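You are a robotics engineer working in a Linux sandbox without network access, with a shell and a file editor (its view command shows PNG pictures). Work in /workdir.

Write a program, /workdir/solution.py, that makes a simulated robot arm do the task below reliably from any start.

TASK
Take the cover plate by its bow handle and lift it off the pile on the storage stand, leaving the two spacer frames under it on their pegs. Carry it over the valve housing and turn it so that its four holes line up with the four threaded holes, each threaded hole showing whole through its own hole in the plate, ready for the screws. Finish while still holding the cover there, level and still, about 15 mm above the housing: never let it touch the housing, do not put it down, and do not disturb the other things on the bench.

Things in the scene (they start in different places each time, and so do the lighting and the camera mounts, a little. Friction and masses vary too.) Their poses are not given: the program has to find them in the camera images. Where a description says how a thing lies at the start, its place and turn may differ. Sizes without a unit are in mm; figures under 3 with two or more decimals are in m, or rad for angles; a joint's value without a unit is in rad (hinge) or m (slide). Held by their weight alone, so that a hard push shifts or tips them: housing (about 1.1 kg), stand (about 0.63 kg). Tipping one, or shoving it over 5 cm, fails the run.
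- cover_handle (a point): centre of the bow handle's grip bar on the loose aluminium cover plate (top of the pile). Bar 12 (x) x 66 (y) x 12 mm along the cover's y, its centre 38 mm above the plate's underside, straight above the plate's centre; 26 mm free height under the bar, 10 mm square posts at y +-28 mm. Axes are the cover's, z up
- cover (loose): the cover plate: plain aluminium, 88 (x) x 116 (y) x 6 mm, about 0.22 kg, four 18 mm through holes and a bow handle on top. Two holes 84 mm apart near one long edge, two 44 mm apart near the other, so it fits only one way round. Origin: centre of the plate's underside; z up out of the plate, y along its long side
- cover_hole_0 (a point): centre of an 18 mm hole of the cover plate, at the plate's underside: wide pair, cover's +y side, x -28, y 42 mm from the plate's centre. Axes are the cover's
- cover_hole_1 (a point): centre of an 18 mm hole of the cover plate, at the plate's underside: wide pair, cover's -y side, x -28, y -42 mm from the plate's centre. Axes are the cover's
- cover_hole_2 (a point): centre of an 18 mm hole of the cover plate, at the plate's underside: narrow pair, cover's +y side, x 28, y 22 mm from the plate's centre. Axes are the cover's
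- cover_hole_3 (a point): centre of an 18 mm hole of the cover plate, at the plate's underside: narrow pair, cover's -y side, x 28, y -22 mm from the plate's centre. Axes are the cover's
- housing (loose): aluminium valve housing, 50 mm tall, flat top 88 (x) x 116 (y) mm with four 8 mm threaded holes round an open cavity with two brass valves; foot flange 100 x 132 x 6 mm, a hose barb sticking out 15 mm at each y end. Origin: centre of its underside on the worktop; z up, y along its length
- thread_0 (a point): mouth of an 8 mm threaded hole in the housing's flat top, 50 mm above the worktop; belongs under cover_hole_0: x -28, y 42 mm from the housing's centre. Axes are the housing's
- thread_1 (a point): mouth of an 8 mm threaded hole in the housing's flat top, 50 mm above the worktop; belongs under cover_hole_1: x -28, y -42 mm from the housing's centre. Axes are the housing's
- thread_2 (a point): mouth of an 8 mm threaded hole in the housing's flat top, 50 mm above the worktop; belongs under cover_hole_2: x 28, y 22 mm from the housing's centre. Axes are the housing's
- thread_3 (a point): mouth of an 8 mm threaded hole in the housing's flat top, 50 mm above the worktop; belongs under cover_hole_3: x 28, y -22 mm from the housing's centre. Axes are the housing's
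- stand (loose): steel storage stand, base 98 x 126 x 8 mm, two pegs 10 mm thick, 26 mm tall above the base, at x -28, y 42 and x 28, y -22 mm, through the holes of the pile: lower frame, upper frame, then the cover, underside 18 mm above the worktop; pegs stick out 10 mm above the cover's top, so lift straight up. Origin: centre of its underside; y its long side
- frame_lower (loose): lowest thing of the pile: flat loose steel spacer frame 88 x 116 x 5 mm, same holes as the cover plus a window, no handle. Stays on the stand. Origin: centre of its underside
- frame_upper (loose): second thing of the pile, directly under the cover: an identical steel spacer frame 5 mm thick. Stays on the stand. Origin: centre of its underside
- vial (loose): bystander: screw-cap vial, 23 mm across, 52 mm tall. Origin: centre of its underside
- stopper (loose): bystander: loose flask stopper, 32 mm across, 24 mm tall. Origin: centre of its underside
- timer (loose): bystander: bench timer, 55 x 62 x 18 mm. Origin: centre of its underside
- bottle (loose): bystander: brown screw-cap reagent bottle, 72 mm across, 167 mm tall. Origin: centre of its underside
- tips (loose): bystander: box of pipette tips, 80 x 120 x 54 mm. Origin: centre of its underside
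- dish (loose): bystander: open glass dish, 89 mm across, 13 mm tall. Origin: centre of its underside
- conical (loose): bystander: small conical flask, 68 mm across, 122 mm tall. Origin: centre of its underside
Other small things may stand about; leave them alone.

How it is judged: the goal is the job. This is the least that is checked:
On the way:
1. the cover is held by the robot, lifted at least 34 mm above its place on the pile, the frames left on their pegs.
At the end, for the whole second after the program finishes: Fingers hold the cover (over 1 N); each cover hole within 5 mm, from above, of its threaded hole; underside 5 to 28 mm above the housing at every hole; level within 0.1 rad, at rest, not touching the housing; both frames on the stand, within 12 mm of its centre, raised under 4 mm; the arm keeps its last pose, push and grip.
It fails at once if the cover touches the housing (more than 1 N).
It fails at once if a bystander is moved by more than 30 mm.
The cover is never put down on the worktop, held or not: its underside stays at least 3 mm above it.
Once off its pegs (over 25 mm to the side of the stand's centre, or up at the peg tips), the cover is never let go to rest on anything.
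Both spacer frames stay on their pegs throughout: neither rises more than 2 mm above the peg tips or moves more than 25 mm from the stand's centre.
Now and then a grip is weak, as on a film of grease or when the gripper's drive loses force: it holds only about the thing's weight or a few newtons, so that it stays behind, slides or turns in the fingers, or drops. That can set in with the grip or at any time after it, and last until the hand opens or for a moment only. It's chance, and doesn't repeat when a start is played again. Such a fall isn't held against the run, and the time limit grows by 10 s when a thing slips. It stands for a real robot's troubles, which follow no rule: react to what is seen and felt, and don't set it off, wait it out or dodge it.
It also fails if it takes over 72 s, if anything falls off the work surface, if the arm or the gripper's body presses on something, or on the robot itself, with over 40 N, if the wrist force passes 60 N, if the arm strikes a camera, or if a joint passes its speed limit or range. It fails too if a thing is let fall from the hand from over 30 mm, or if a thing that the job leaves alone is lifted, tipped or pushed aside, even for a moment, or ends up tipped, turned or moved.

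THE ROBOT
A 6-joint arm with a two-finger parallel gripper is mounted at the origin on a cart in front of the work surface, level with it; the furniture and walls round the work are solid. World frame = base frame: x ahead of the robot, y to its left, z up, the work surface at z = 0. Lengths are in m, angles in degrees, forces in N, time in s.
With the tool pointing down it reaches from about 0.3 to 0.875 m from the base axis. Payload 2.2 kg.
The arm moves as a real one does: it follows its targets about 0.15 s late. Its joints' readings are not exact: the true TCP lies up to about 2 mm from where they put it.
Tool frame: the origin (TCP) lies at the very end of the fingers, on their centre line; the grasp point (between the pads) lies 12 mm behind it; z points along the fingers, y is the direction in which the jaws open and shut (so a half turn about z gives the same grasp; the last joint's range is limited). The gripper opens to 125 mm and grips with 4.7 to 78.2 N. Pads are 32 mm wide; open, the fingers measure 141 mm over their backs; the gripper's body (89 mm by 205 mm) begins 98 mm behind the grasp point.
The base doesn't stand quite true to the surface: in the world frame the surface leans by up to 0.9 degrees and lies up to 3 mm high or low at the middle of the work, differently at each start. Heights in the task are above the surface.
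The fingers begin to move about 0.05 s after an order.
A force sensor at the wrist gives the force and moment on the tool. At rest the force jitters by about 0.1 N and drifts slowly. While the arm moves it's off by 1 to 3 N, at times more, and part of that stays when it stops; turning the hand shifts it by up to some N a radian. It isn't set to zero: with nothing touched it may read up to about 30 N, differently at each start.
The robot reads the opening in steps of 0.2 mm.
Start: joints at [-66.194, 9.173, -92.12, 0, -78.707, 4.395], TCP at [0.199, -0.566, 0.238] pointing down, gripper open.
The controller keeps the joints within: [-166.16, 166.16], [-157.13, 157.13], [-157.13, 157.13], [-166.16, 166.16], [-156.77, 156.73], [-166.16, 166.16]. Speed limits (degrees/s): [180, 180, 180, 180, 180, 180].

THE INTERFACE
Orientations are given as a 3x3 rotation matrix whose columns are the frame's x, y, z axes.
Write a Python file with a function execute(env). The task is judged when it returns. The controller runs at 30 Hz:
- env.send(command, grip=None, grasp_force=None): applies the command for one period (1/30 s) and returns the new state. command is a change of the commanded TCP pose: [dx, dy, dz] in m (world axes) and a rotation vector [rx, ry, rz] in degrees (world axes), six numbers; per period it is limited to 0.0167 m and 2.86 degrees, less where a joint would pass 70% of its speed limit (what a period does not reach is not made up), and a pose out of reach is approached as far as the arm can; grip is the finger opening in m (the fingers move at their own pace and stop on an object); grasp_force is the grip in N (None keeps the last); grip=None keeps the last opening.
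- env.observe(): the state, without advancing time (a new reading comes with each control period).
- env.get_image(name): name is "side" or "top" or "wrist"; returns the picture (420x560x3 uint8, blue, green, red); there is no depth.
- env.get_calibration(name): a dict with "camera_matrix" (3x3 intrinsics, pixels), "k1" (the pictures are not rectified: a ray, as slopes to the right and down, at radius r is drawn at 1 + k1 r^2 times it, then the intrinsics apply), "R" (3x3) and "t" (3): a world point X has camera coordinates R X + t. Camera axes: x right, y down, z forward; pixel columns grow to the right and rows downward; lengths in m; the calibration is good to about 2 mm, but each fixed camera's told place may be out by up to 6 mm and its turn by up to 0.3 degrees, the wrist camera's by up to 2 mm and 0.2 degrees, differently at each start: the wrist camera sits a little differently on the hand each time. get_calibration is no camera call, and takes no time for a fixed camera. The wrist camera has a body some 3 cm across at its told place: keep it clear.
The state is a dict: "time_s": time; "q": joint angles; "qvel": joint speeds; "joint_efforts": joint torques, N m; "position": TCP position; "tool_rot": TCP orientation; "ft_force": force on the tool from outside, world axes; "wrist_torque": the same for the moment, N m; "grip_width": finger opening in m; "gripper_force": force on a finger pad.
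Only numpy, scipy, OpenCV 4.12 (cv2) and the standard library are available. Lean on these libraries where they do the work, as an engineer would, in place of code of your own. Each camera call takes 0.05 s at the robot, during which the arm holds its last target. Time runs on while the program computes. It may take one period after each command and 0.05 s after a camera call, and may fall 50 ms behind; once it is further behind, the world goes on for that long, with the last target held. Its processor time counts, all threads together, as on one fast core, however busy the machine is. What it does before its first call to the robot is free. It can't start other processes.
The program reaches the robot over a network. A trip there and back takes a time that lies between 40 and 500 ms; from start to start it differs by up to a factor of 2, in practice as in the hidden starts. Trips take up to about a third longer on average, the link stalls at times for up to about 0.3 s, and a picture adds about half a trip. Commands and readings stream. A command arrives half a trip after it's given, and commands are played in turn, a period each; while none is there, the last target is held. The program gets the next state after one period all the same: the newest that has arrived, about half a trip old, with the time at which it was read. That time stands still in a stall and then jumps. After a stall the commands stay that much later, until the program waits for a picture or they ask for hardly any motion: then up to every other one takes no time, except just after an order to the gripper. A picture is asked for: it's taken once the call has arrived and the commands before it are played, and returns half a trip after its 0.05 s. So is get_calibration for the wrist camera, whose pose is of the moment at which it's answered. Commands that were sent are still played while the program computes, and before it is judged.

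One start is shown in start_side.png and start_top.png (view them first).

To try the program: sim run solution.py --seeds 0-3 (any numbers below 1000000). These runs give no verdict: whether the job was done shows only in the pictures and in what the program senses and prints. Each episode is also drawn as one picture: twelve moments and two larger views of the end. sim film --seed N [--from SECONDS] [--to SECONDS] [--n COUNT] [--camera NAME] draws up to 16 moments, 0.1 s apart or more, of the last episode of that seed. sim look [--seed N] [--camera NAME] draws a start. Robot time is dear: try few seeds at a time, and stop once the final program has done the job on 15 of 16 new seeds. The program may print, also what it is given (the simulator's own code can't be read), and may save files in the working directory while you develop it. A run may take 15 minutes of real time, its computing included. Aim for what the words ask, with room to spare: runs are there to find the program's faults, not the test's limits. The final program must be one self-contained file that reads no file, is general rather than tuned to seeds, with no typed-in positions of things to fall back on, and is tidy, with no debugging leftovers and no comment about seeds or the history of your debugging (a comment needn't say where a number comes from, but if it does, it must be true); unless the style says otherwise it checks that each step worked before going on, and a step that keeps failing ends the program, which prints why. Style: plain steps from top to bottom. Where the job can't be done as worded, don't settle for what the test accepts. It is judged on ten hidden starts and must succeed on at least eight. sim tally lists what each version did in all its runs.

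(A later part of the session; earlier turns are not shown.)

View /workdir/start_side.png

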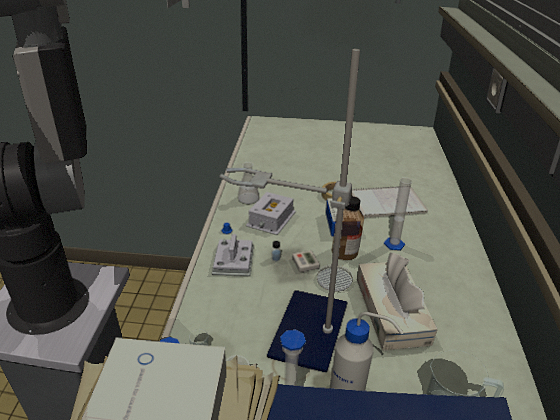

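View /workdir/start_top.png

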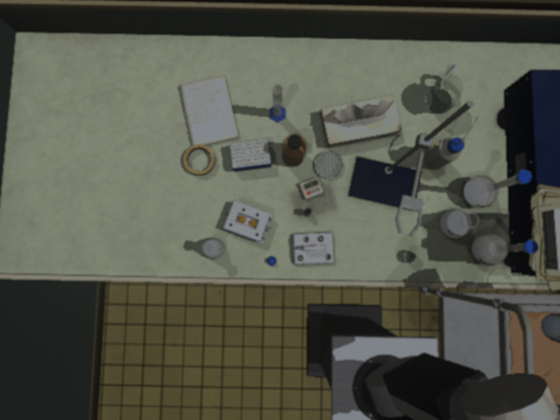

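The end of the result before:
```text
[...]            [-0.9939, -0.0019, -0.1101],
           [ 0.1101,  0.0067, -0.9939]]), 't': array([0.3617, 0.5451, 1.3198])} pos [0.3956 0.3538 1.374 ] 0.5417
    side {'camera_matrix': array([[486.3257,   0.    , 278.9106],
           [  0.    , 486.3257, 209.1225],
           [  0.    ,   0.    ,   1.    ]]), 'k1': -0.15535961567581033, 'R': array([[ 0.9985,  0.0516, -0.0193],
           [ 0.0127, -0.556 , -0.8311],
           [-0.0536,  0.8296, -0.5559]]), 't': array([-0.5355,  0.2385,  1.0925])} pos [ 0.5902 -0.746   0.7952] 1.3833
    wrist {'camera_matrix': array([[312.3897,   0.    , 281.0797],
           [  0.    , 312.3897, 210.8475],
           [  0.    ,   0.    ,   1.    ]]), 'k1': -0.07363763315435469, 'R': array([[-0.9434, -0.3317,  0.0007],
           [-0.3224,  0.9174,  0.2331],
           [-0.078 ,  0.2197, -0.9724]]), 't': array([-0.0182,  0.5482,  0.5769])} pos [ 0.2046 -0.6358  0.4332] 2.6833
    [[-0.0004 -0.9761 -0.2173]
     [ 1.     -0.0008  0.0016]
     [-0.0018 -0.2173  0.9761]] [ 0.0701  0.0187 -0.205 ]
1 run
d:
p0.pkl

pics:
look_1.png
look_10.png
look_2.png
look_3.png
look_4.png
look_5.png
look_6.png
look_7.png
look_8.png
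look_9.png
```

```bash
cd /workdir; cat > t0.py <<'E'
import pickle,numpy as np,cv2
D=pickle.load(open('d/p0.pkl','rb'))
def ray(c,p):
    k=D[c][1];n=cv2.undistortPoints(np.float64([[p]]),k['camera_matrix'],np.array([k['k1'],0,0,0]))[0,0]
    d=k['R'].T@np.r_[n,1];return -k['R'].T@k['t'],d/np.linalg.norm(d)
def tri(a,b):
    o,d=ray('top',a);p,e=ray('side',b)
    s=np.linalg.lstsq(np.c_[d,-e],p-o,rcond=None)[0];return (o+s[0]*d).round(3),(p+s[1]*e).round(3)
for n,a,b in [('clamp',(400,231),(222,173)),('clamp2',(416,231),(222,181)),('rodtop',(470,104),(356,52)),('boss',(424,141),(343,193)),('flask',(524,177),(293,339)),('flask2',(530,247),(170,342)),('hous',(247,220),(271,207)),('cover',(313,248),(233,255)),('bottle',(295,142),(353,203)),('con',(212,249),(247,166))]: print(n,*tri(a,b))
cv2.imwrite('m1.png',cv2.resize(D['top'][0][100:300,170:450],None,fx=4,fy=4,interpolation=cv2.INTER_CUBIC))
E
python3 t0.py
```

View /workdir/m1.png

```text
clamp [0.461 0.079 0.33 ] [0.428 0.072 0.33 ]
clamp2 [0.461 0.042 0.333] [0.433 0.037 0.333]
rodtop [0.676 0.013 0.587] [0.667 0.013 0.584]
boss [0.676 0.015 0.328] [0.66  0.014 0.323]
flask [ 0.604 -0.263  0.249] [ 0.576 -0.267  0.246]
flask2 [ 0.427 -0.272  0.241] [ 0.395 -0.28   0.245]
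hous [ 0.514  0.461 -0.002] [ 0.489  0.458 -0.004]
cover [ 0.429  0.257 -0.022] [ 0.4    0.251 -0.022]
bottle [0.731 0.316 0.11 ] [0.715 0.316 0.106]
con [0.423 0.555 0.083] [0.412 0.553 0.082]
```

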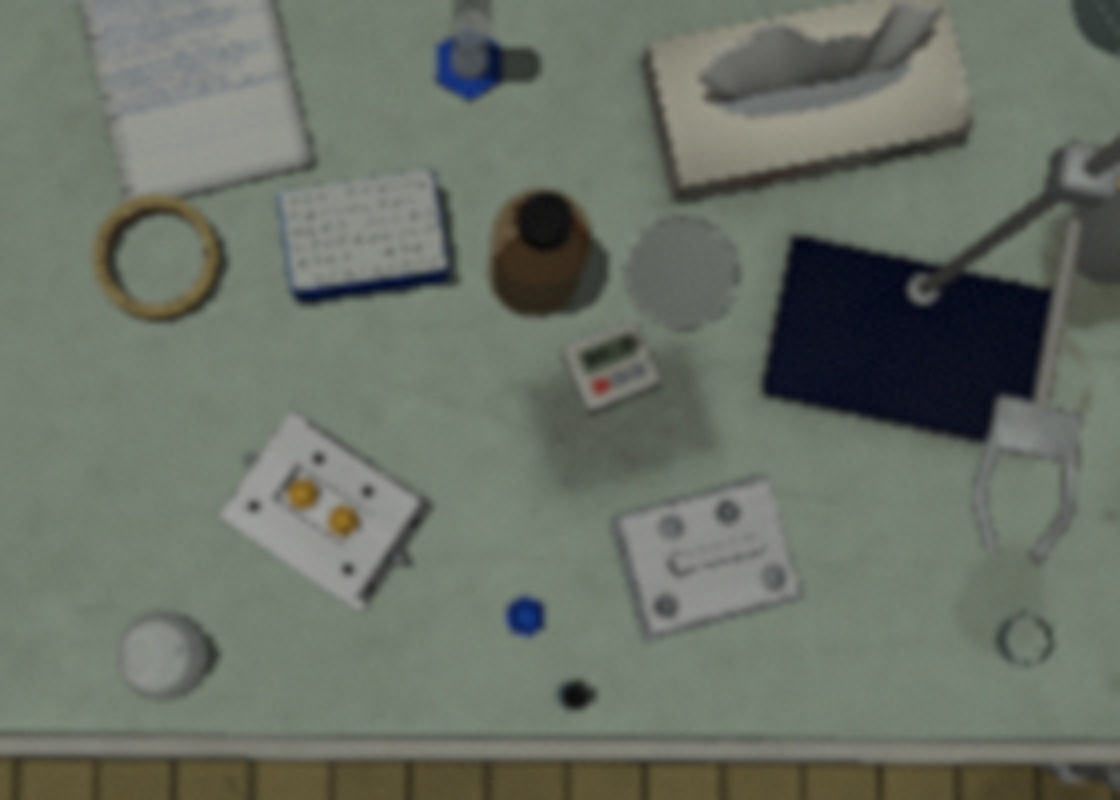

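```bash
cd /workdir; for s in 7 8 9 10 11 12 13 14 15 16 17 18; do sim look --seed $s --camera top >/dev/null; done; cat > t1.py <<'E'
import pickle,numpy as np,cv2,time
D=pickle.load(open('d/p0.pkl','rb'))
cal=D['top'][1]
HOLES=np.array([[-28,42],[-28,-42],[28,22],[28,-22]])*1e-3
def project(cal,X):
    c=X@cal['R'].T+cal['t'];n=c[...,:2]/c[...,2:]
    n=n*(1+cal['k1']*(n**2).sum(-1,keepdims=True));K=cal['camera_matrix']
    return n*K[[0,1],[0,1]]+K[:2,2]
def outline(r):
    P=[];N=[]
    for s in(-1,1):
        for y in np.arange(-.054,.0541,.003):P.append([s*.044,y]);N.append([s,0])
        for x in np.arange(-.039,.0391,.003):P.append([x,s*.058]);N.append([0,s])
    n=len(P)
    for h in HOLES:
        for a in np.arange(32)*np.pi/16:
            d=np.array([np.cos(a),np.sin(a)]);P.append(h+r*d);N.append(d)
    return np.array(P),np.array(N)
def search(img,r,z,res=.002):
    xs=np.arange(.25,.85,res);ys=np.arange(-.5,.85,res)
    X,Y=np.meshgrid(xs,ys);uv=project(cal,np.dstack([X,Y,X*0+z])).astype('f4')
    o=cv2.remap(img.astype('f4'),uv,None,cv2.INTER_CUBIC,borderMode=cv2.BORDER_REPLICATE)
    o=cv2.GaussianBlur(o,(0,0),.7)
    g=cv2.Sobel(o,-1,1,0)/8+1j*cv2.Sobel(o,-1,0,1)/8
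    f=(g*g).mean(-1)/((abs(g)**2).mean(-1)+1.0**2)
    F=np.dstack([f.real,f.imag]).astype('f4')
    P,N=outline(r);h=int(.076/res);best=np.full(X.shape,-1.);ang=X*0
    for a in np.radians(np.arange(0,360,4)):
        p=(P@[1,1j])*np.exp(1j*a)/res;n=((N@[1,1j])*np.exp(1j*a))**2
        T=np.zeros((2*h+1,2*h+1),complex);np.add.at(T,(np.rint(p.imag).astype(int)+h,np.rint(p.real).astype(int)+h),n/len(P))
        s=cv2.filter2D(F[...,0],-1,T.real.astype('f4'))+cv2.filter2D(F[...,1],-1,T.imag.astype('f4'))
        m=s>best;best[m]=s[m];ang[m]=a
    out=[]
    for k in range(3):
        i=np.unravel_index(best.argmax(),best.shape);out.append((best[i],X[i],Y[i],np.degrees(ang[i])))
        best[np.hypot(X-X[i],Y-Y[i])<.05]=-1
    return np.array(out)
np.set_printoptions(precision=3,suppress=True,linewidth=200)
ims=[]
for k in range(5,23):
    img=cv2.imread(f'pics/look_{k}.png');t=time.time()
    a=search(img,.009,.024);b=search(img,.0045,.05)
    print(k-4,a[0],a[1:,0],b[0],b[1:,0],round(time.time()-t,2))
    v=cv2.resize(img,None,fx=2,fy=2)
    for (s,x,y,an),z,col in((a[0],.024,(0,0,255)),(b[0],.05,(255,0,0))):
        p=(HOLES@[1,1j])*np.exp(1j*np.radians(an))+x+1j*y
        for u in project(cal,np.c_[p.real,p.imag,p.real*0+z]):cv2.circle(v,(int(u[0]*2+.5),int(u[1]*2+.5)),8,col)
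    ims.append(v[360:580,380:760])
cv2.imwrite('m1.png',np.vstack([np.hstack(ims[i:i+3]) for i in range(0,18,3)]))
E
python3 t1.py
```

View /workdir/m1.png

```text
1 [  0.898   0.492   0.398 356.   ] [0.742 0.516] [ 0.796  0.514  0.208 32.   ] [0.675 0.501] 3.78
2 [  0.803   0.45    0.232 332.   ] [0.686 0.491] [  0.717   0.496   0.42  332.   ] [0.615 0.472] 3.75
3 [  0.935   0.436   0.436 336.   ] [0.786 0.533] [0.846 0.486 0.22  8.   ] [0.647 0.513] 3.67
4 [  0.854   0.458   0.28  340.   ] [0.804 0.53 ] [  0.845   0.43    0.49  332.   ] [0.54  0.518] 3.76
5 [  0.82    0.442   0.426 328.   ] [0.738 0.477] [  0.683   0.418   0.186 348.   ] [0.605 0.564] 3.81
6 [  0.805   0.452   0.214 348.   ] [0.673 0.52 ] [  0.661   0.472   0.416 352.   ] [0.51  0.449] 3.87
7 [ 0.918  0.544  0.378 24.   ] [0.797 0.513] [  0.844   0.444   0.216 344.   ] [0.616 0.508] 2.98
8 [ 0.772  0.5    0.426 20.   ] [0.727 0.512] [ 0.755  0.496  0.424 20.   ] [0.55  0.518] 3.1
9 [ 0.891  0.512  0.34  28.   ] [0.81  0.449] [ 0.826  0.406  0.246 20.   ] [0.674 0.473] 2.91
10 [ 0.923  0.456  0.184 24.   ] [0.778 0.5  ] [  0.764   0.536   0.434 336.   ] [0.686 0.487] 3.02
11 [  0.814   0.462   0.18  336.   ] [0.794 0.526] [  0.848   0.4     0.398 328.   ] [0.658 0.557] 3.3
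12 [  0.848   0.484   0.196 336.   ] [0.768 0.501] [  0.858   0.482   0.198 336.   ] [0.595 0.518] 3.9
13 [  0.934   0.5     0.468 328.   ] [0.834 0.526] [  0.913   0.448   0.202 344.   ] [0.64  0.527] 3.85
14 [ 0.877  0.512  0.422 16.   ] [0.683 0.529] [ 0.715  0.454  0.106 28.   ] [0.653 0.55 ] 4.27
15 [  0.733   0.564   0.394 328.   ] [0.672 0.413] [  0.776   0.56    0.394 328.   ] [0.569 0.483] 4.09
16 [ 0.813  0.506  0.416 24.   ] [0.748 0.479] [  0.755   0.444   0.232 348.   ] [0.571 0.495] 4.12
17 [0.93  0.402 0.28  8.   ] [0.814 0.529] [  0.904   0.5     0.442 352.   ] [0.584 0.517] 4.05
18 [0.894 0.492 0.4   4.   ] [0.793 0.431] [  0.787   0.466   0.17  332.   ] [0.554 0.478] 4.2
```

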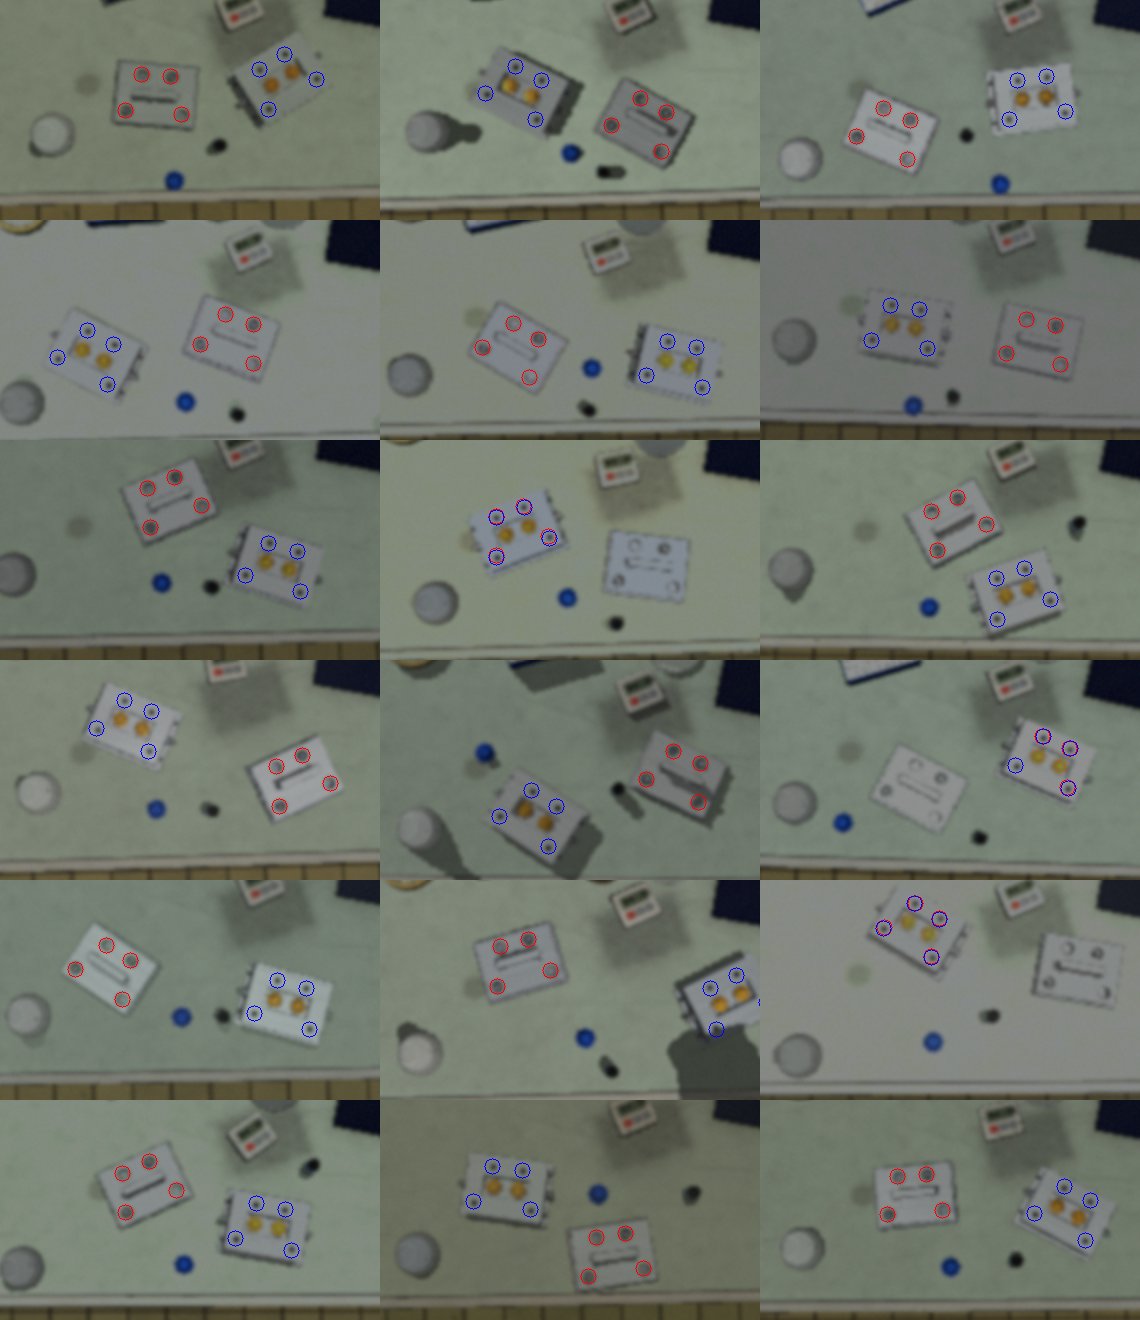

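```bash
cd /workdir; cat > p1.py <<'E'
import numpy as np, pickle, cv2, time
from scipy.spatial.transform import Rotation as Rot
HOLES=np.array([[-28,42],[-28,-42],[28,22],[28,-22]])*1e-3
def project(cal,X):
    c=X@cal['R'].T+cal['t'];n=c[...,:2]/c[...,2:]
    n=n*(1+cal['k1']*(n**2).sum(-1,keepdims=True));K=cal['camera_matrix']
    return n*K[[0,1],[0,1]]+K[:2,2]
def outline(r):
    P=[];N=[]
    for s in(-1,1):
        for y in np.arange(-.054,.0541,.003):P.append([s*.044,y]);N.append([s,0])
        for x in np.arange(-.039,.0391,.003):P.append([x,s*.058]);N.append([0,s])
    for h in HOLES:
        for a in np.arange(32)*np.pi/16:
            d=np.array([np.cos(a),np.sin(a)]);P.append(h+r*d);N.append(d)
    return np.array(P),np.array(N)
def search(img,cal,r,z,avoid=None,res=.003):
    xs=np.arange(.25,.85,res);ys=np.arange(-.5,.85,res)
    X,Y=np.meshgrid(xs,ys);uv=project(cal,np.dstack([X,Y,X*0+z])).astype('f4')
    o=cv2.remap(img.astype('f4'),uv,None,cv2.INTER_CUBIC,borderMode=cv2.BORDER_REPLICATE)
    g=cv2.Sobel(o,-1,1,0)/8+1j*cv2.Sobel(o,-1,0,1)/8
    f=(g*g).mean(-1)/((abs(g)**2).mean(-1)+1.5**2)
    F=np.dstack([f.real,f.imag]).astype('f4')
    P,N=outline(r);h=int(.076/res);best=np.full(X.shape,-1.);ang=X*0
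    for a in np.radians(np.arange(0,360,5)):
        p=(P@[1,1j])*np.exp(1j*a)/res;n=((N@[1,1j])*np.exp(1j*a))**2
        T=np.zeros((2*h+1,2*h+1),complex);np.add.at(T,(np.rint(p.imag).astype(int)+h,np.rint(p.real).astype(int)+h),n/len(P))
        s=cv2.filter2D(F[...,0],-1,T.real.astype('f4'))+cv2.filter2D(F[...,1],-1,T.imag.astype('f4'))
        m=s>best;best[m]=s[m];ang[m]=a
    if avoid is not None: best[np.hypot(X-avoid[0],Y-avoid[1])<.08]=-1
    i=np.unravel_index(best.argmax(),best.shape);return np.array([X[i],Y[i],ang[i],best[i]])
def down(yaw):
    c,s=np.cos(yaw),np.sin(yaw);return np.array([[c,s,0],[s,-c,0],[0,0,-1.]])
def execute(env):
    np.set_printoptions(precision=4,suppress=True,linewidth=200)
    L=[];T=[]
    def snap(n,tag):
        im=env.get_image(n);c=env.get_calibration(n);s=env.observe();L.append((tag,n,im,c,s));return im,c
    im,cal=snap('top','top');snap('side','side')
    H=search(im,cal,.0045,.05);C=search(im,cal,.009,.024,H);print(H,C)
    s=env.send(np.zeros(6));print(s['time_s'],s['position'])
    st={'p':s['position'].copy(),'R':s['tool_rot'].copy()}
    def step(p,R):
        s=env.send(np.r_[p-st['p'],Rot.from_matrix(R@st['R'].T).as_rotvec(degrees=True)]);st['p']=p;st['R']=R;T.append((p,R,s));return s
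    def move(p,R,v=.3,w=55):
        p=np.array(p,float);p0,R0=st['p'],st['R'];rv=Rot.from_matrix(R@R0.T).as_rotvec()
        n=int(30*max(.4,1.5*np.linalg.norm(p-p0)/v,1.5*np.degrees(np.linalg.norm(rv))/w))
        for u in np.arange(1,n+1)/n:
            u=u*u*(3-2*u);step(p0+u*(p-p0),Rot.from_rotvec(u*rv).as_matrix()@R0)
    def settle(n=24):
        for _ in range(n):s=step(st['p'],st['R'])
        print(round(s['time_s'],2),'err',s['position']-st['p'],Rot.from_matrix(s['tool_rot']@st['R'].T).as_rotvec(degrees=True),s['q'].round(1),s['ft_force'])
    b0=np.arctan2(st['p'][1],st['p'][0]);y0=np.arctan2(st['R'][1,0],st['R'][0,0])
    move([.52*np.cos(b0),.52*np.sin(b0),.45],down(y0))
    b1=np.arctan2(H[1]+C[1],H[0]+C[0]);y1=H[2]+np.pi/2;y1=(y1+np.pi)%(2*np.pi)-np.pi
    n=130
    for u in np.arange(1,n+1)/n:
        u=u*u*(3-2*u);b=b0+u*(b1-b0);r=.52-.16*np.sin(np.pi*u)**.5 if u<1 else .52
        r=.52-.16*np.sin(np.pi*u)
        step(np.array([r*np.cos(b),r*np.sin(b),.45]),down(y0+u*(y1-y0)))
    settle();snap('wrist','high')
    for tag,O,zs in(('H',H,(.2,.12,.09)),('C',C,(.2,.12,.09))):
        R=down(O[2]+np.pi/2)
        for z,off in zip(zs,(.02,.04,.0)):
            move(np.r_[O[:2],z]-off*R[:,0],R);settle();snap('wrist',tag)
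        move(np.r_[O[:2],.2],R)
    pickle.dump((L,T,H,C),open(f'd/p1_{int(H[0]*1e3)}_{int(H[1]*1e3)}.pkl','wb'))
E
sim run p1.py --seeds 6; sim run p1.py --seeds 11; ls d
```

```text
seed 6: ran (26.37 s, 0.88 s of it while the program computed)
  peaks (forces smoothed over 0.04 s; joint_speed as a share of its limit): {'wrist_N': 3.44, 'joint_speed': 0.2}
  printed:
    [0.448  0.391  6.1087 0.6597] [0.433  0.187  6.1087 0.776 ]
    1.8667 [ 0.1981 -0.5609  0.2329]
    8.15 err [ 0.0014 -0.0055  0.0057] [ 0.5584 -0.1943 -0.0059] [  37.5   -3.   -81.7    0.3 -100.8  -42.4] [-8.869   3.46    1.2678]
    11.22 err [ 0.0017 -0.0047  0.0067] [ 0.6404 -0.2378  0.0178] [ 43.8   6.5 -98.5   0.3 -74.4 -36.3] [-8.6852  3.4153  1.2303]
    13.33 err [ 0.0018 -0.0044  0.0065] [ 0.577  -0.2542  0.0858] [  42.6    8.4 -105.4    0.3  -65.7  -37.6] [-8.6955  2.9185  0.8055]
    15.5 err [ 0.0006 -0.0054  0.0053] [ 0.5252 -0.1078  0.062 ] [  44.9   14.3 -102.2    0.3  -63.1  -35.3] [-8.6703  3.4492  1.1675]
    18.81 err [ 0.0014 -0.0043  0.0059] [ 0.585  -0.2203  0.0842] [  26.1  -10.1 -114.8    0.4  -74.9  -54.1] [-8.7383  3.4944  1.1554]
    21.01 err [ 0.0024 -0.0044  0.0072] [ 0.6138 -0.2999  0.0341] [  23.9   -7.4 -121.1    0.5  -65.7  -56.3] [-8.9363  3.3177  1.2646]
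    23.21 err [ 0.0013 -0.005   0.0058] [ 0.5935 -0.1765  0.0066] [  28.    -2.2 -120.     0.5  -61.8  -52.3] [-8.8429  3.3989  1.2405]
seed 6 drawn, picture: /workdir/pics/film_2_6.png
1 run
seed 11: ran (28.25 s, 1.05 s of it while the program computed)
  peaks (forces smoothed over 0.04 s; joint_speed as a share of its limit): {'wrist_N': 3.35, 'joint_speed': 0.25}
  printed:
    [0.4    0.385  5.6723 0.7076] [0.463  0.172  5.8469 0.8091]
    2.2667 [ 0.1982 -0.5607  0.2329]
    8.53 err [ 0.0013 -0.0059  0.0056] [ 0.4223 -0.4163 -0.046 ] [  37.2   -3.1  -81.9    0.1 -100.6  -17.7] [-3.774   6.2326 -4.557 ]
    11.93 err [ 0.0018 -0.0048  0.0068] [ 0.5208 -0.4843  0.014 ] [  47.9    0.2 -105.1   -0.   -74.    -7.1] [-3.8286  6.3249 -4.1396]
    14.16 err [ 0.0017 -0.0042  0.0067] [ 0.4778 -0.4911  0.0856] [  47.7    1.6 -112.6   -0.   -65.1   -7.3] [-4.2032  5.9455 -4.5819]
    16.37 err [ 0.0009 -0.0067  0.0051] [ 0.3589 -0.3436 -0.0266] [  48.1    8.9 -108.5   -0.   -62.1   -6.8] [-3.1587  6.468  -4.0664]
    20.03 err [ 0.0012 -0.0044  0.006 ] [ 0.5279 -0.3816  0.0299] [  23.4   -7.4 -112.4    0.3  -74.5  -41.7] [-3.9247  6.3714 -4.4182]
    22.43 err [ 0.0018 -0.0049  0.0065] [ 0.5143 -0.3696  0.0282] [  21.6   -5.1 -119.2    0.4  -65.4  -43.5] [-3.8955  6.4106 -4.4418]
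    24.75 err [ 0.0005 -0.0058  0.0054] [ 0.4898 -0.2535  0.0281] [  24.8    0.9 -117.     0.4  -61.7  -40.4] [-4.4597  6.3354 -3.6123]
seed 11 drawn, picture: /workdir/pics/film_3_11.png
1 run
p0.pkl
p1_400_385.pkl
p1_448_391.pkl
```

```bash
cd /workdir; python3 -c "
import pickle,cv2,numpy as np,glob
for k,f in enumerate(sorted(glob.glob('d/p1_*'))):
    L,T,H,C=pickle.load(open(f,'rb'));i=[l[2] for l in L]
    cv2.imwrite(f'm{k+1}.png',np.vstack([np.hstack(i[j:j+3]) for j in (0,3,6)]))
    for l in L[2:]:
        c,s=l[3],l[4];R=s['tool_rot'];print(R.T@(-c['R'].T@c['t']-s['position']),(R.T@c['R'].T)[:,2])
"
```

View /workdir/m1.png

View /workdir/m2.png

View /workdir/pics/film_3_11.png

```text
[ 0.07013772  0.01864045 -0.20526488] [-0.2167507   0.00161639  0.97622565]
[ 0.0701456   0.01862716 -0.20530874] [-0.21669126  0.00160815  0.97623886]
[ 0.07015031  0.01862261 -0.20530399] [-0.21671079  0.00164577  0.97623446]
[ 0.07012069  0.0186297  -0.20525872] [-0.21677369  0.00164439  0.9762205 ]
[ 0.07015312  0.01862929 -0.20529807] [-0.2167338   0.00165636  0.97622934]
[ 0.07013925  0.01863549 -0.20528767] [-0.21674369  0.00166031  0.97622713]
[ 0.07012432  0.01863322 -0.20527269] [-0.21676723  0.00161396  0.97622198]
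[ 0.07013142  0.01862428 -0.20529164] [-0.21674491  0.00163076  0.97622691]
[ 0.07013633  0.01861567 -0.20525917] [-0.21677785  0.00162243  0.97621961]
[ 0.0701429   0.01863169 -0.2052977 ] [-0.2166892   0.00163092  0.97623928]
[ 0.07013151  0.01862022 -0.20526805] [-0.21677489  0.00162311  0.97622027]
[ 0.0701215   0.01863546 -0.20527032] [-0.21679021  0.00162343  0.97621687]
[ 0.07013156  0.01863607 -0.20528046] [-0.21677794  0.00165384  0.97621954]
[ 0.07012556  0.01862003 -0.20526226] [-0.21678183  0.00160105  0.97621876]
```

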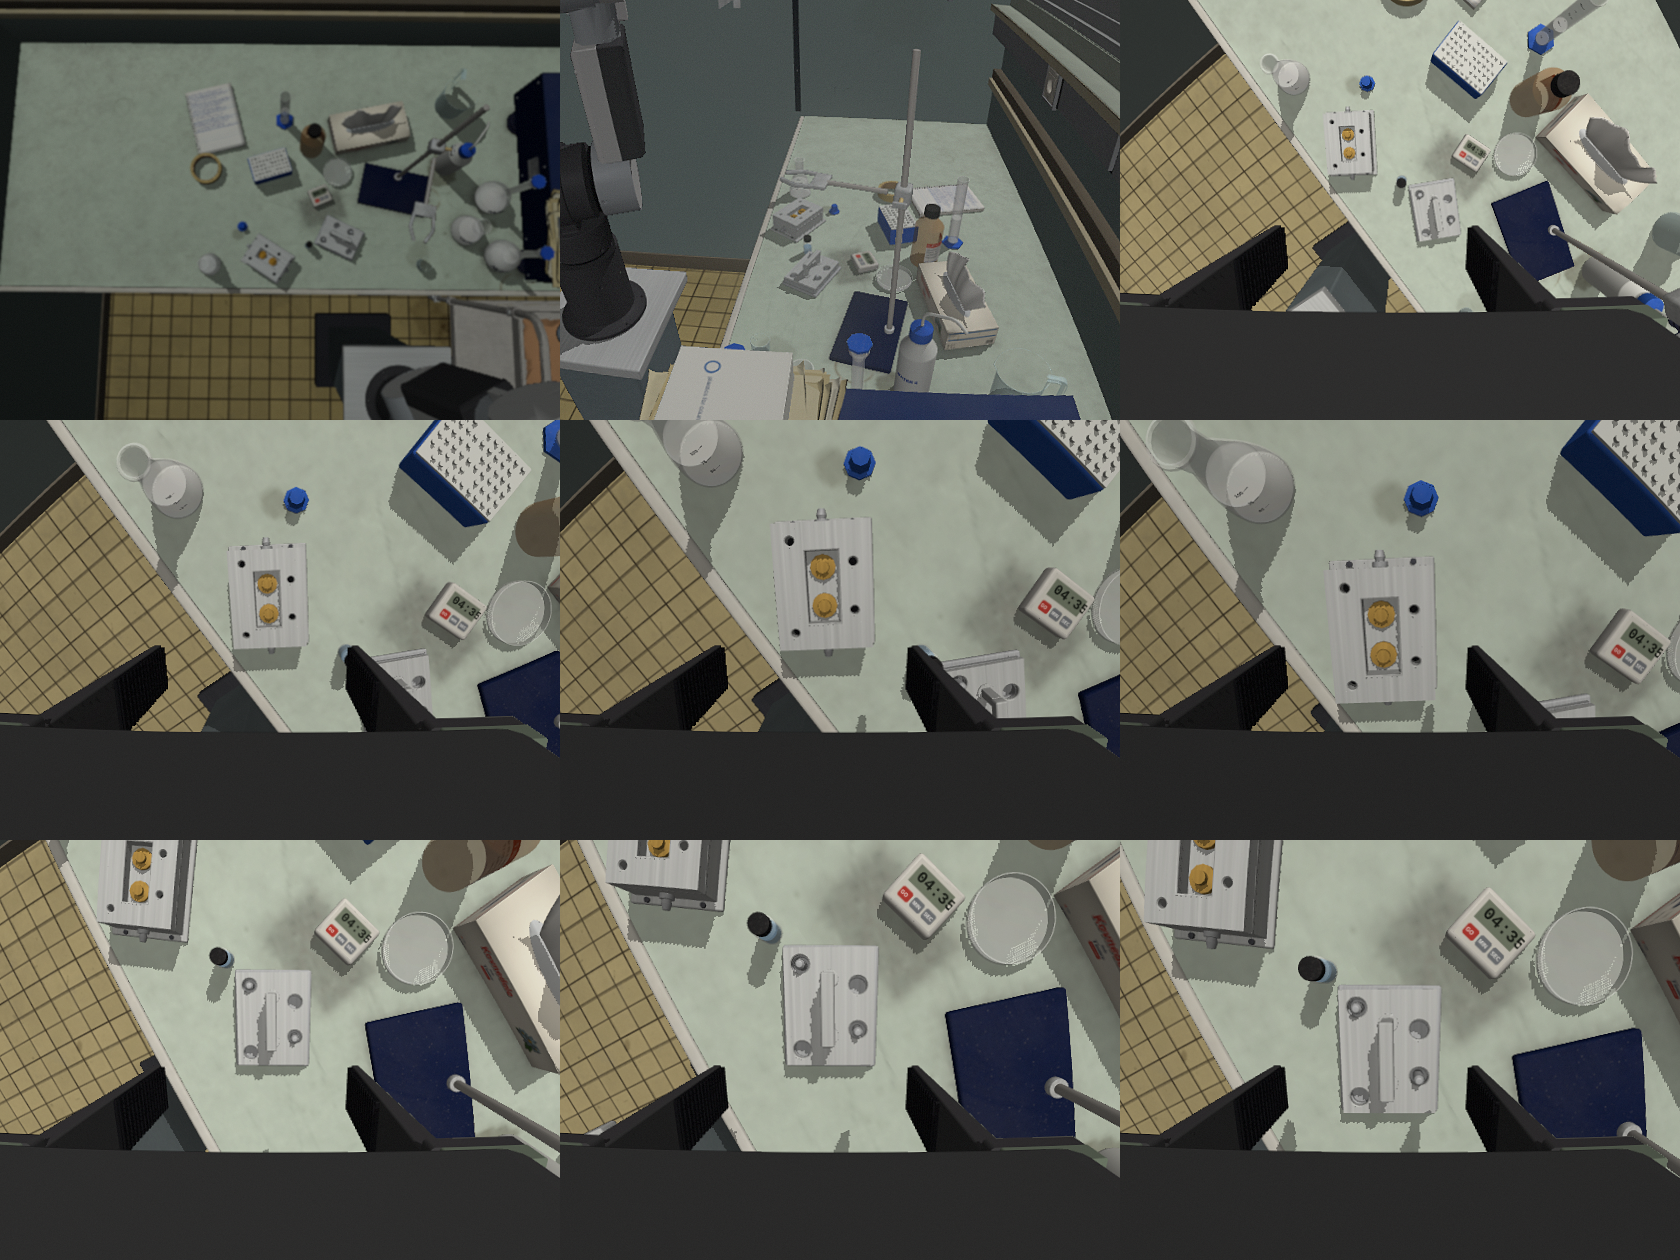

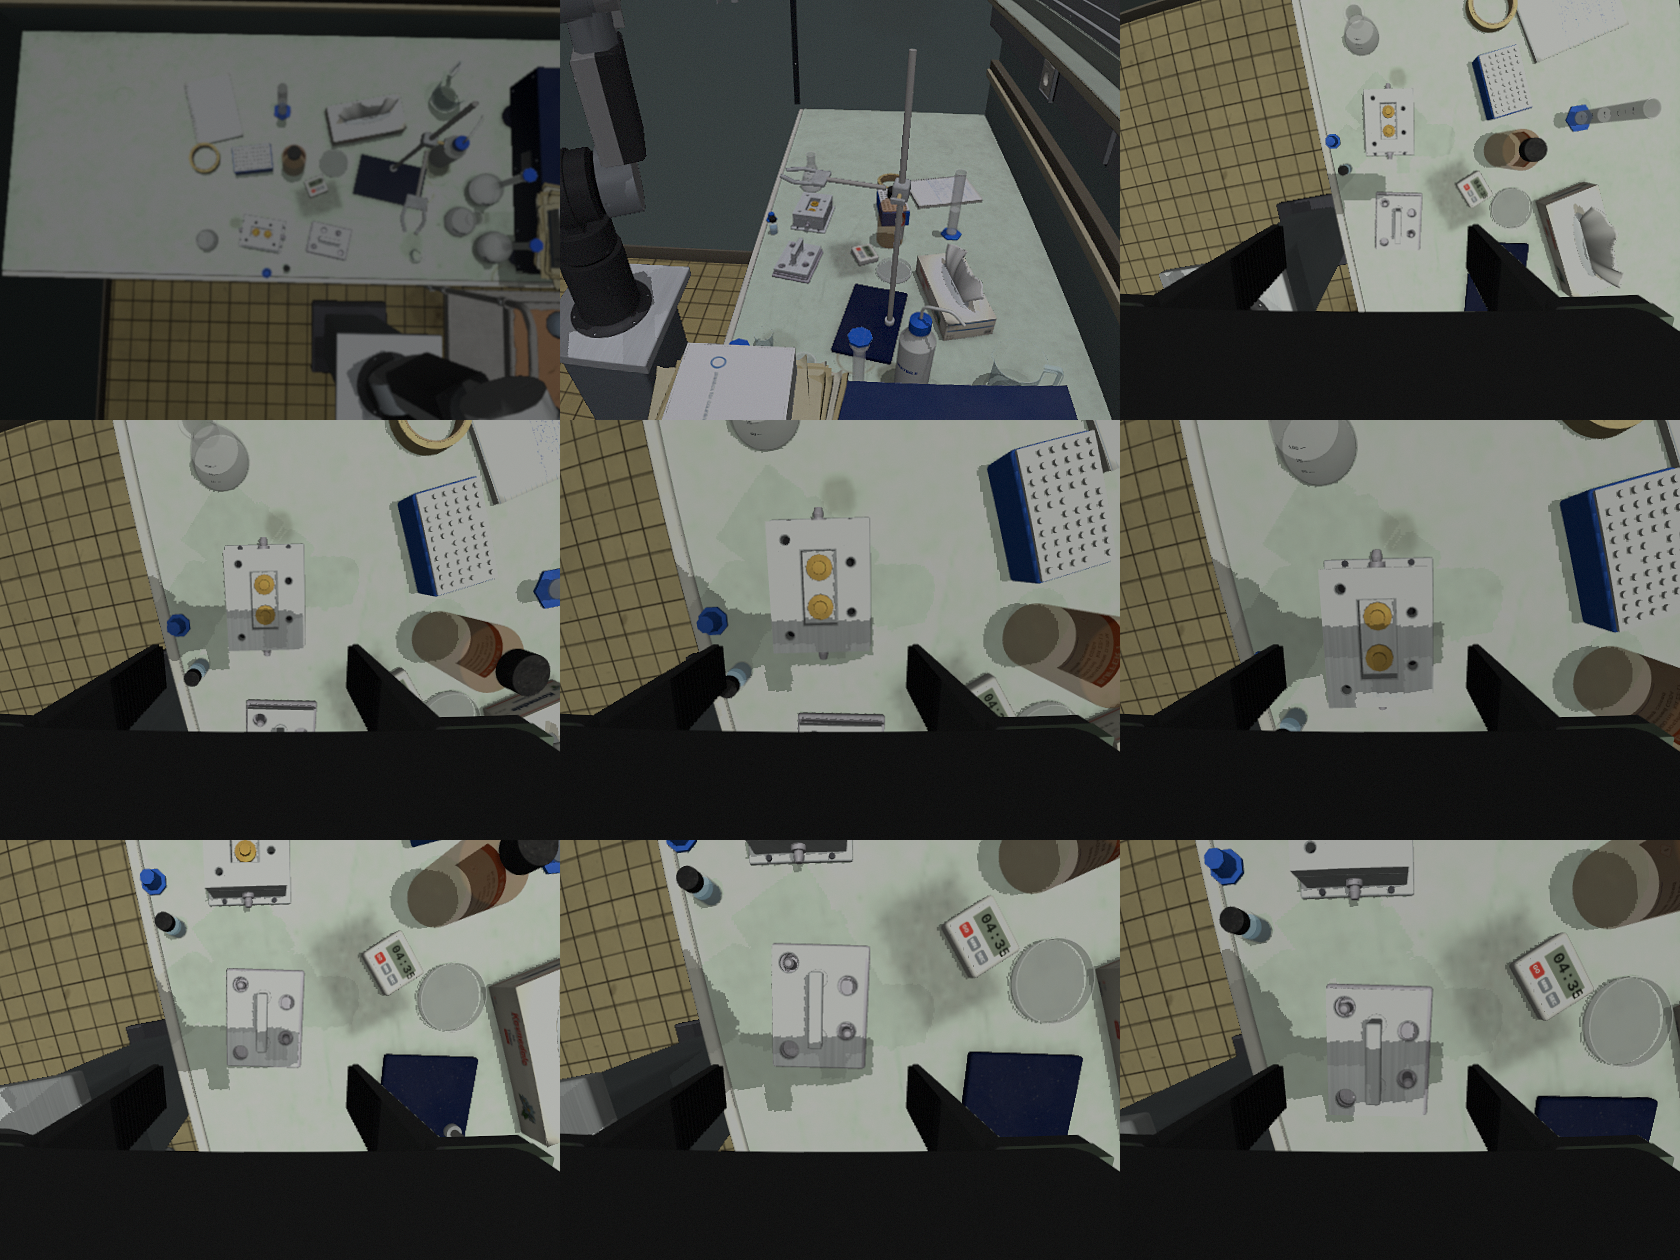

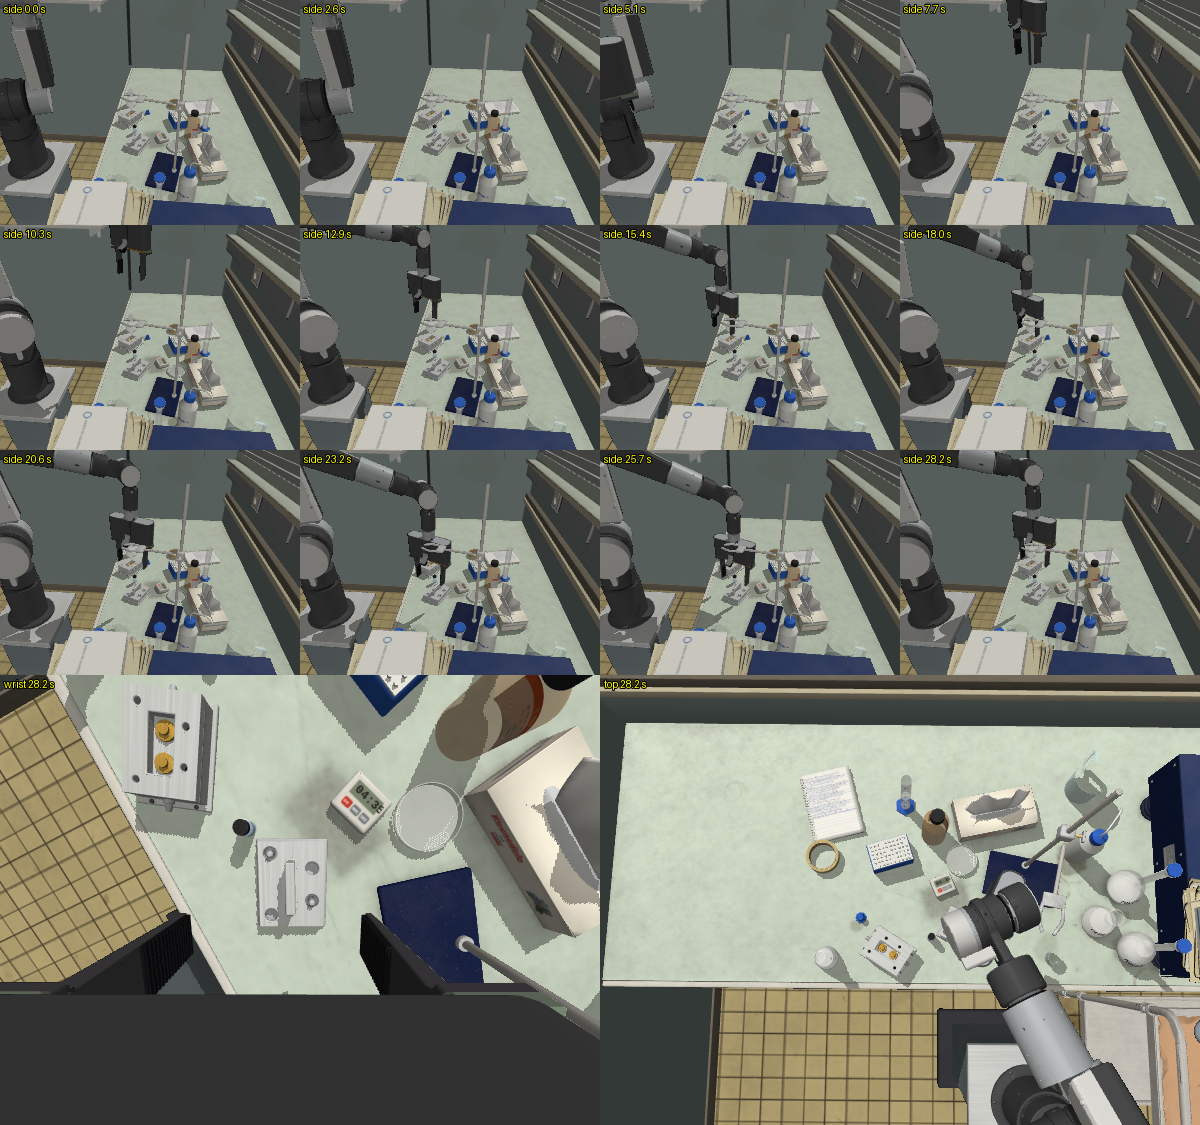

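```bash
cd /workdir; for s in $(seq 19 60); do sim look --seed $s --camera top >/dev/null; done; ls pics | wc -l; cat > t2.py <<'E'
import pickle,numpy as np,cv2,glob
from p1 import *
L,T,H,C=pickle.load(open('d/p1_400_385.pkl','rb'))
ref,cal=L[0][2],L[0][3]
cv2.imwrite('m1.png',np.hstack([cv2.resize(ref[120:260,370:490]*2,None,fx=6,fy=6,interpolation=cv2.INTER_CUBIC),cv2.resize(L[1][2][120:260,200:360],None,fx=6,fy=6,interpolation=cv2.INTER_CUBIC)]))
sift=cv2.SIFT_create(contrastThreshold=.01);m=np.zeros((420,560),'u1');m[40:280,150:520]=255
k0,d0=sift.detectAndCompute(ref,m);out=[]
for f in sorted(glob.glob('pics/look_*'),key=lambda s:int(s[10:-4]))[4:]:
    im=cv2.imread(f);k,d=sift.detectAndCompute(im,None)
    ms=[a for a,b in cv2.BFMatcher().knnMatch(d0,d,k=2) if a.distance<.8*b.distance]
    A,inl=cv2.estimateAffinePartial2D(np.float32([k[a.trainIdx].pt for a in ms]),np.float32([k0[a.queryIdx].pt for a in ms]),ransacReprojThreshold=2)
    w=cv2.warpAffine(im,A,(560,420));h=search(w,cal,.0045,.05);c=search(w,cal,.009,.024,h)
    out.append(np.r_[h,c]);print(f,inl.sum(),h.round(3),c.round(3))
o=np.array(out);o[:,[2,6]]=(np.degrees(o[:,[2,6]])+180)%360-180;print(o.min(0).round(3),o.max(0).round(3))
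E
python3 t2.py
```

View /workdir/m1.png

```text
66
pics/look_5.png 52 [0.475 0.184 0.524 0.731] [0.454 0.367 6.196 0.844]
pics/look_6.png 65 [0.466 0.406 5.76  0.682] [0.415 0.22  5.76  0.787]
pics/look_7.png 54 [0.454 0.214 0.087 0.78 ] [0.409 0.43  5.847 0.911]
pics/look_8.png 34 [0.433 0.469 5.76  0.777] [0.457 0.259 5.934 0.808]
pics/look_9.png 22 [0.394 0.169 6.021 0.757] [0.424 0.412 5.76  0.776]
pics/look_10.png 29 [0.439 0.391 6.109 0.609] [0.424 0.19  6.109 0.752]
pics/look_11.png 37 [0.409 0.181 5.934 0.761] [0.508 0.337 0.349 0.885]
pics/look_12.png 26 [0.481 0.406 0.349 0.787] [0.424 0.208 6.196 0.674]
pics/look_13.png 39 [0.382 0.244 0.349 0.808] [0.487 0.34  0.524 0.863]
pics/look_14.png 45 [0.508 0.394 5.847 0.73 ] [0.424 0.142 0.436 0.887]
pics/look_15.png 505 [0.4   0.385 5.672 0.705] [0.463 0.172 5.847 0.815]
pics/look_16.png 29 [0.463 0.172 5.934 0.766] [0.418 0.367 5.847 0.72 ]
pics/look_17.png 58 [0.409 0.202 6.021 0.801] [0.466 0.46  5.672 0.944]
pics/look_18.png 53 [0.442 0.097 0.436 0.698] [0.508 0.409 0.262 0.848]
pics/look_19.png 26 [0.538 0.382 5.76  0.658] [0.478 0.145 6.109 0.641]
pics/look_20.png 32 [0.412 0.223 6.109 0.819] [0.478 0.406 0.436 0.826]
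pics/look_21.png 51 [0.466 0.427 6.109 0.79 ] [0.37  0.271 0.175 0.818]
pics/look_22.png 45 [0.439 0.163 5.76  0.827] [0.469 0.397 0.087 0.912]
pics/look_23.png 60 [0.409 0.175 5.76  0.871] [0.502 0.34  0.    0.879]
pics/look_24.png 13 [0.442 0.184 0.    0.56 ] [0.406 0.382 0.611 0.655]
pics/look_25.png 22 [0.454 0.349 5.76  0.768] [0.448 0.175 5.847 0.887]
pics/look_26.png 14 [0.46  0.121 0.175 0.733] [0.406 0.352 0.436 0.761]
pics/look_27.png 47 [0.439 0.451 5.847 0.859] [0.454 0.247 5.934 0.861]
pics/look_28.png 25 [0.466 0.208 0.    0.762] [0.532 0.373 5.76  0.633]
pics/look_29.png 60 [0.478 0.463 6.109 0.847] [0.43  0.181 0.349 0.796]
pics/look_30.png 35 [0.4   0.433 0.262 0.854] [0.463 0.265 5.847 0.872]
pics/look_31.png 34 [0.451 0.058 6.109 0.758] [0.502 0.367 5.934 0.811]
pics/look_32.png 49 [0.517 0.343 5.76  0.76 ] [0.436 0.163 0.524 0.863]
pics/look_33.png 60 [0.406 0.376 6.021 0.799] [0.478 0.163 6.109 0.807]
pics/look_34.png 36 [0.511 0.421 0.087 0.7  ] [0.448 0.181 5.847 0.797]
pics/look_35.png 38 [0.481 0.178 0.    0.825] [0.445 0.43  5.934 0.79 ]
pics/look_36.png 15 [0.454 0.13  6.109 0.546] [0.397 0.382 0.175 0.634]
pics/look_37.png 12 [0.481 0.148 6.021 0.756] [0.4   0.373 0.087 0.864]
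pics/look_38.png 28 [0.391 0.37  0.175 0.743] [0.475 0.184 0.436 0.869]
pics/look_39.png 52 [0.439 0.214 0.524 0.829] [0.556 0.379 0.524 0.902]
pics/look_40.png 36 [0.421 0.427 6.196 0.732] [0.421 0.232 0.436 0.78 ]
pics/look_41.png 36 [0.445 0.121 0.262 0.748] [0.481 0.316 5.76  0.912]
pics/look_42.png 31 [0.529 0.379 0.175 0.708] [0.445 0.199 0.    0.871]
pics/look_43.png 25 [0.481 0.085 6.021 0.77 ] [0.505 0.367 5.934 0.765]
pics/look_44.png 39 [0.454 0.109 5.76  0.901] [0.472 0.466 6.109 0.863]
pics/look_45.png 63 [0.535 0.442 0.436 0.669] [0.427 0.163 0.087 0.856]
pics/look_46.png 31 [0.415 0.436 0.262 0.686] [0.403 0.214 0.349 0.924]
pics/look_47.png 27 [0.499 0.355 0.436 0.724] [0.439 0.181 6.021 0.881]
pics/look_48.png 39 [0.544 0.388 0.524 0.73 ] [0.466 0.13  6.109 0.799]
pics/look_49.png 164 [0.469 0.406 0.349 0.745] [0.469 0.226 0.087 0.925]
pics/look_50.png 27 [0.448 0.427 0.175 0.725] [0.475 0.235 0.349 0.833]
pics/look_51.png 40 [0.535 0.391 5.847 0.727] [0.493 0.208 0.436 0.869]
pics/look_52.png 65 [0.517 0.355 0.262 0.83 ] [0.391 0.289 0.    0.876]
pics/look_53.png 44 [0.478 0.469 0.175 0.722] [0.466 0.217 0.611 0.917]
pics/look_54.png 57 [0.469 0.43  0.611 0.668] [0.4   0.235 0.087 0.819]
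pics/look_55.png 32 [0.439 0.175 5.934 0.82 ] [0.499 0.403 0.262 0.779]
pics/look_56.png 22 [0.412 0.22  5.672 0.791] [0.541 0.37  5.672 0.822]
pics/look_57.png 55 [0.445 0.145 0.524 0.879] [0.466 0.337 0.262 0.882]
pics/look_58.png 40 [0.421 0.166 0.087 0.822] [0.484 0.394 5.847 0.781]
pics/look_59.png 22 [0.484 0.145 5.934 0.711] [0.439 0.352 0.524 0.86 ]
pics/look_60.png 55 [0.439 0.481 0.262 0.799] [0.466 0.205 6.109 0.87 ]
pics/look_61.png 28 [0.436 0.463 6.109 0.834] [0.448 0.172 0.262 0.929]
pics/look_62.png 34 [0.46  0.115 5.934 0.722] [0.457 0.337 5.847 0.857]
pics/look_63.png 26 [0.421 0.064 6.109 0.69 ] [0.448 0.346 0.611 0.8  ]
pics/look_64.png 61 [0.445 0.241 0.611 0.761] [0.49  0.403 0.611 0.883]
[  0.382   0.058 -35.      0.546   0.37    0.13  -35.      0.633] [ 0.544  0.481 35.     0.901  0.556  0.466 35.     0.944]
```

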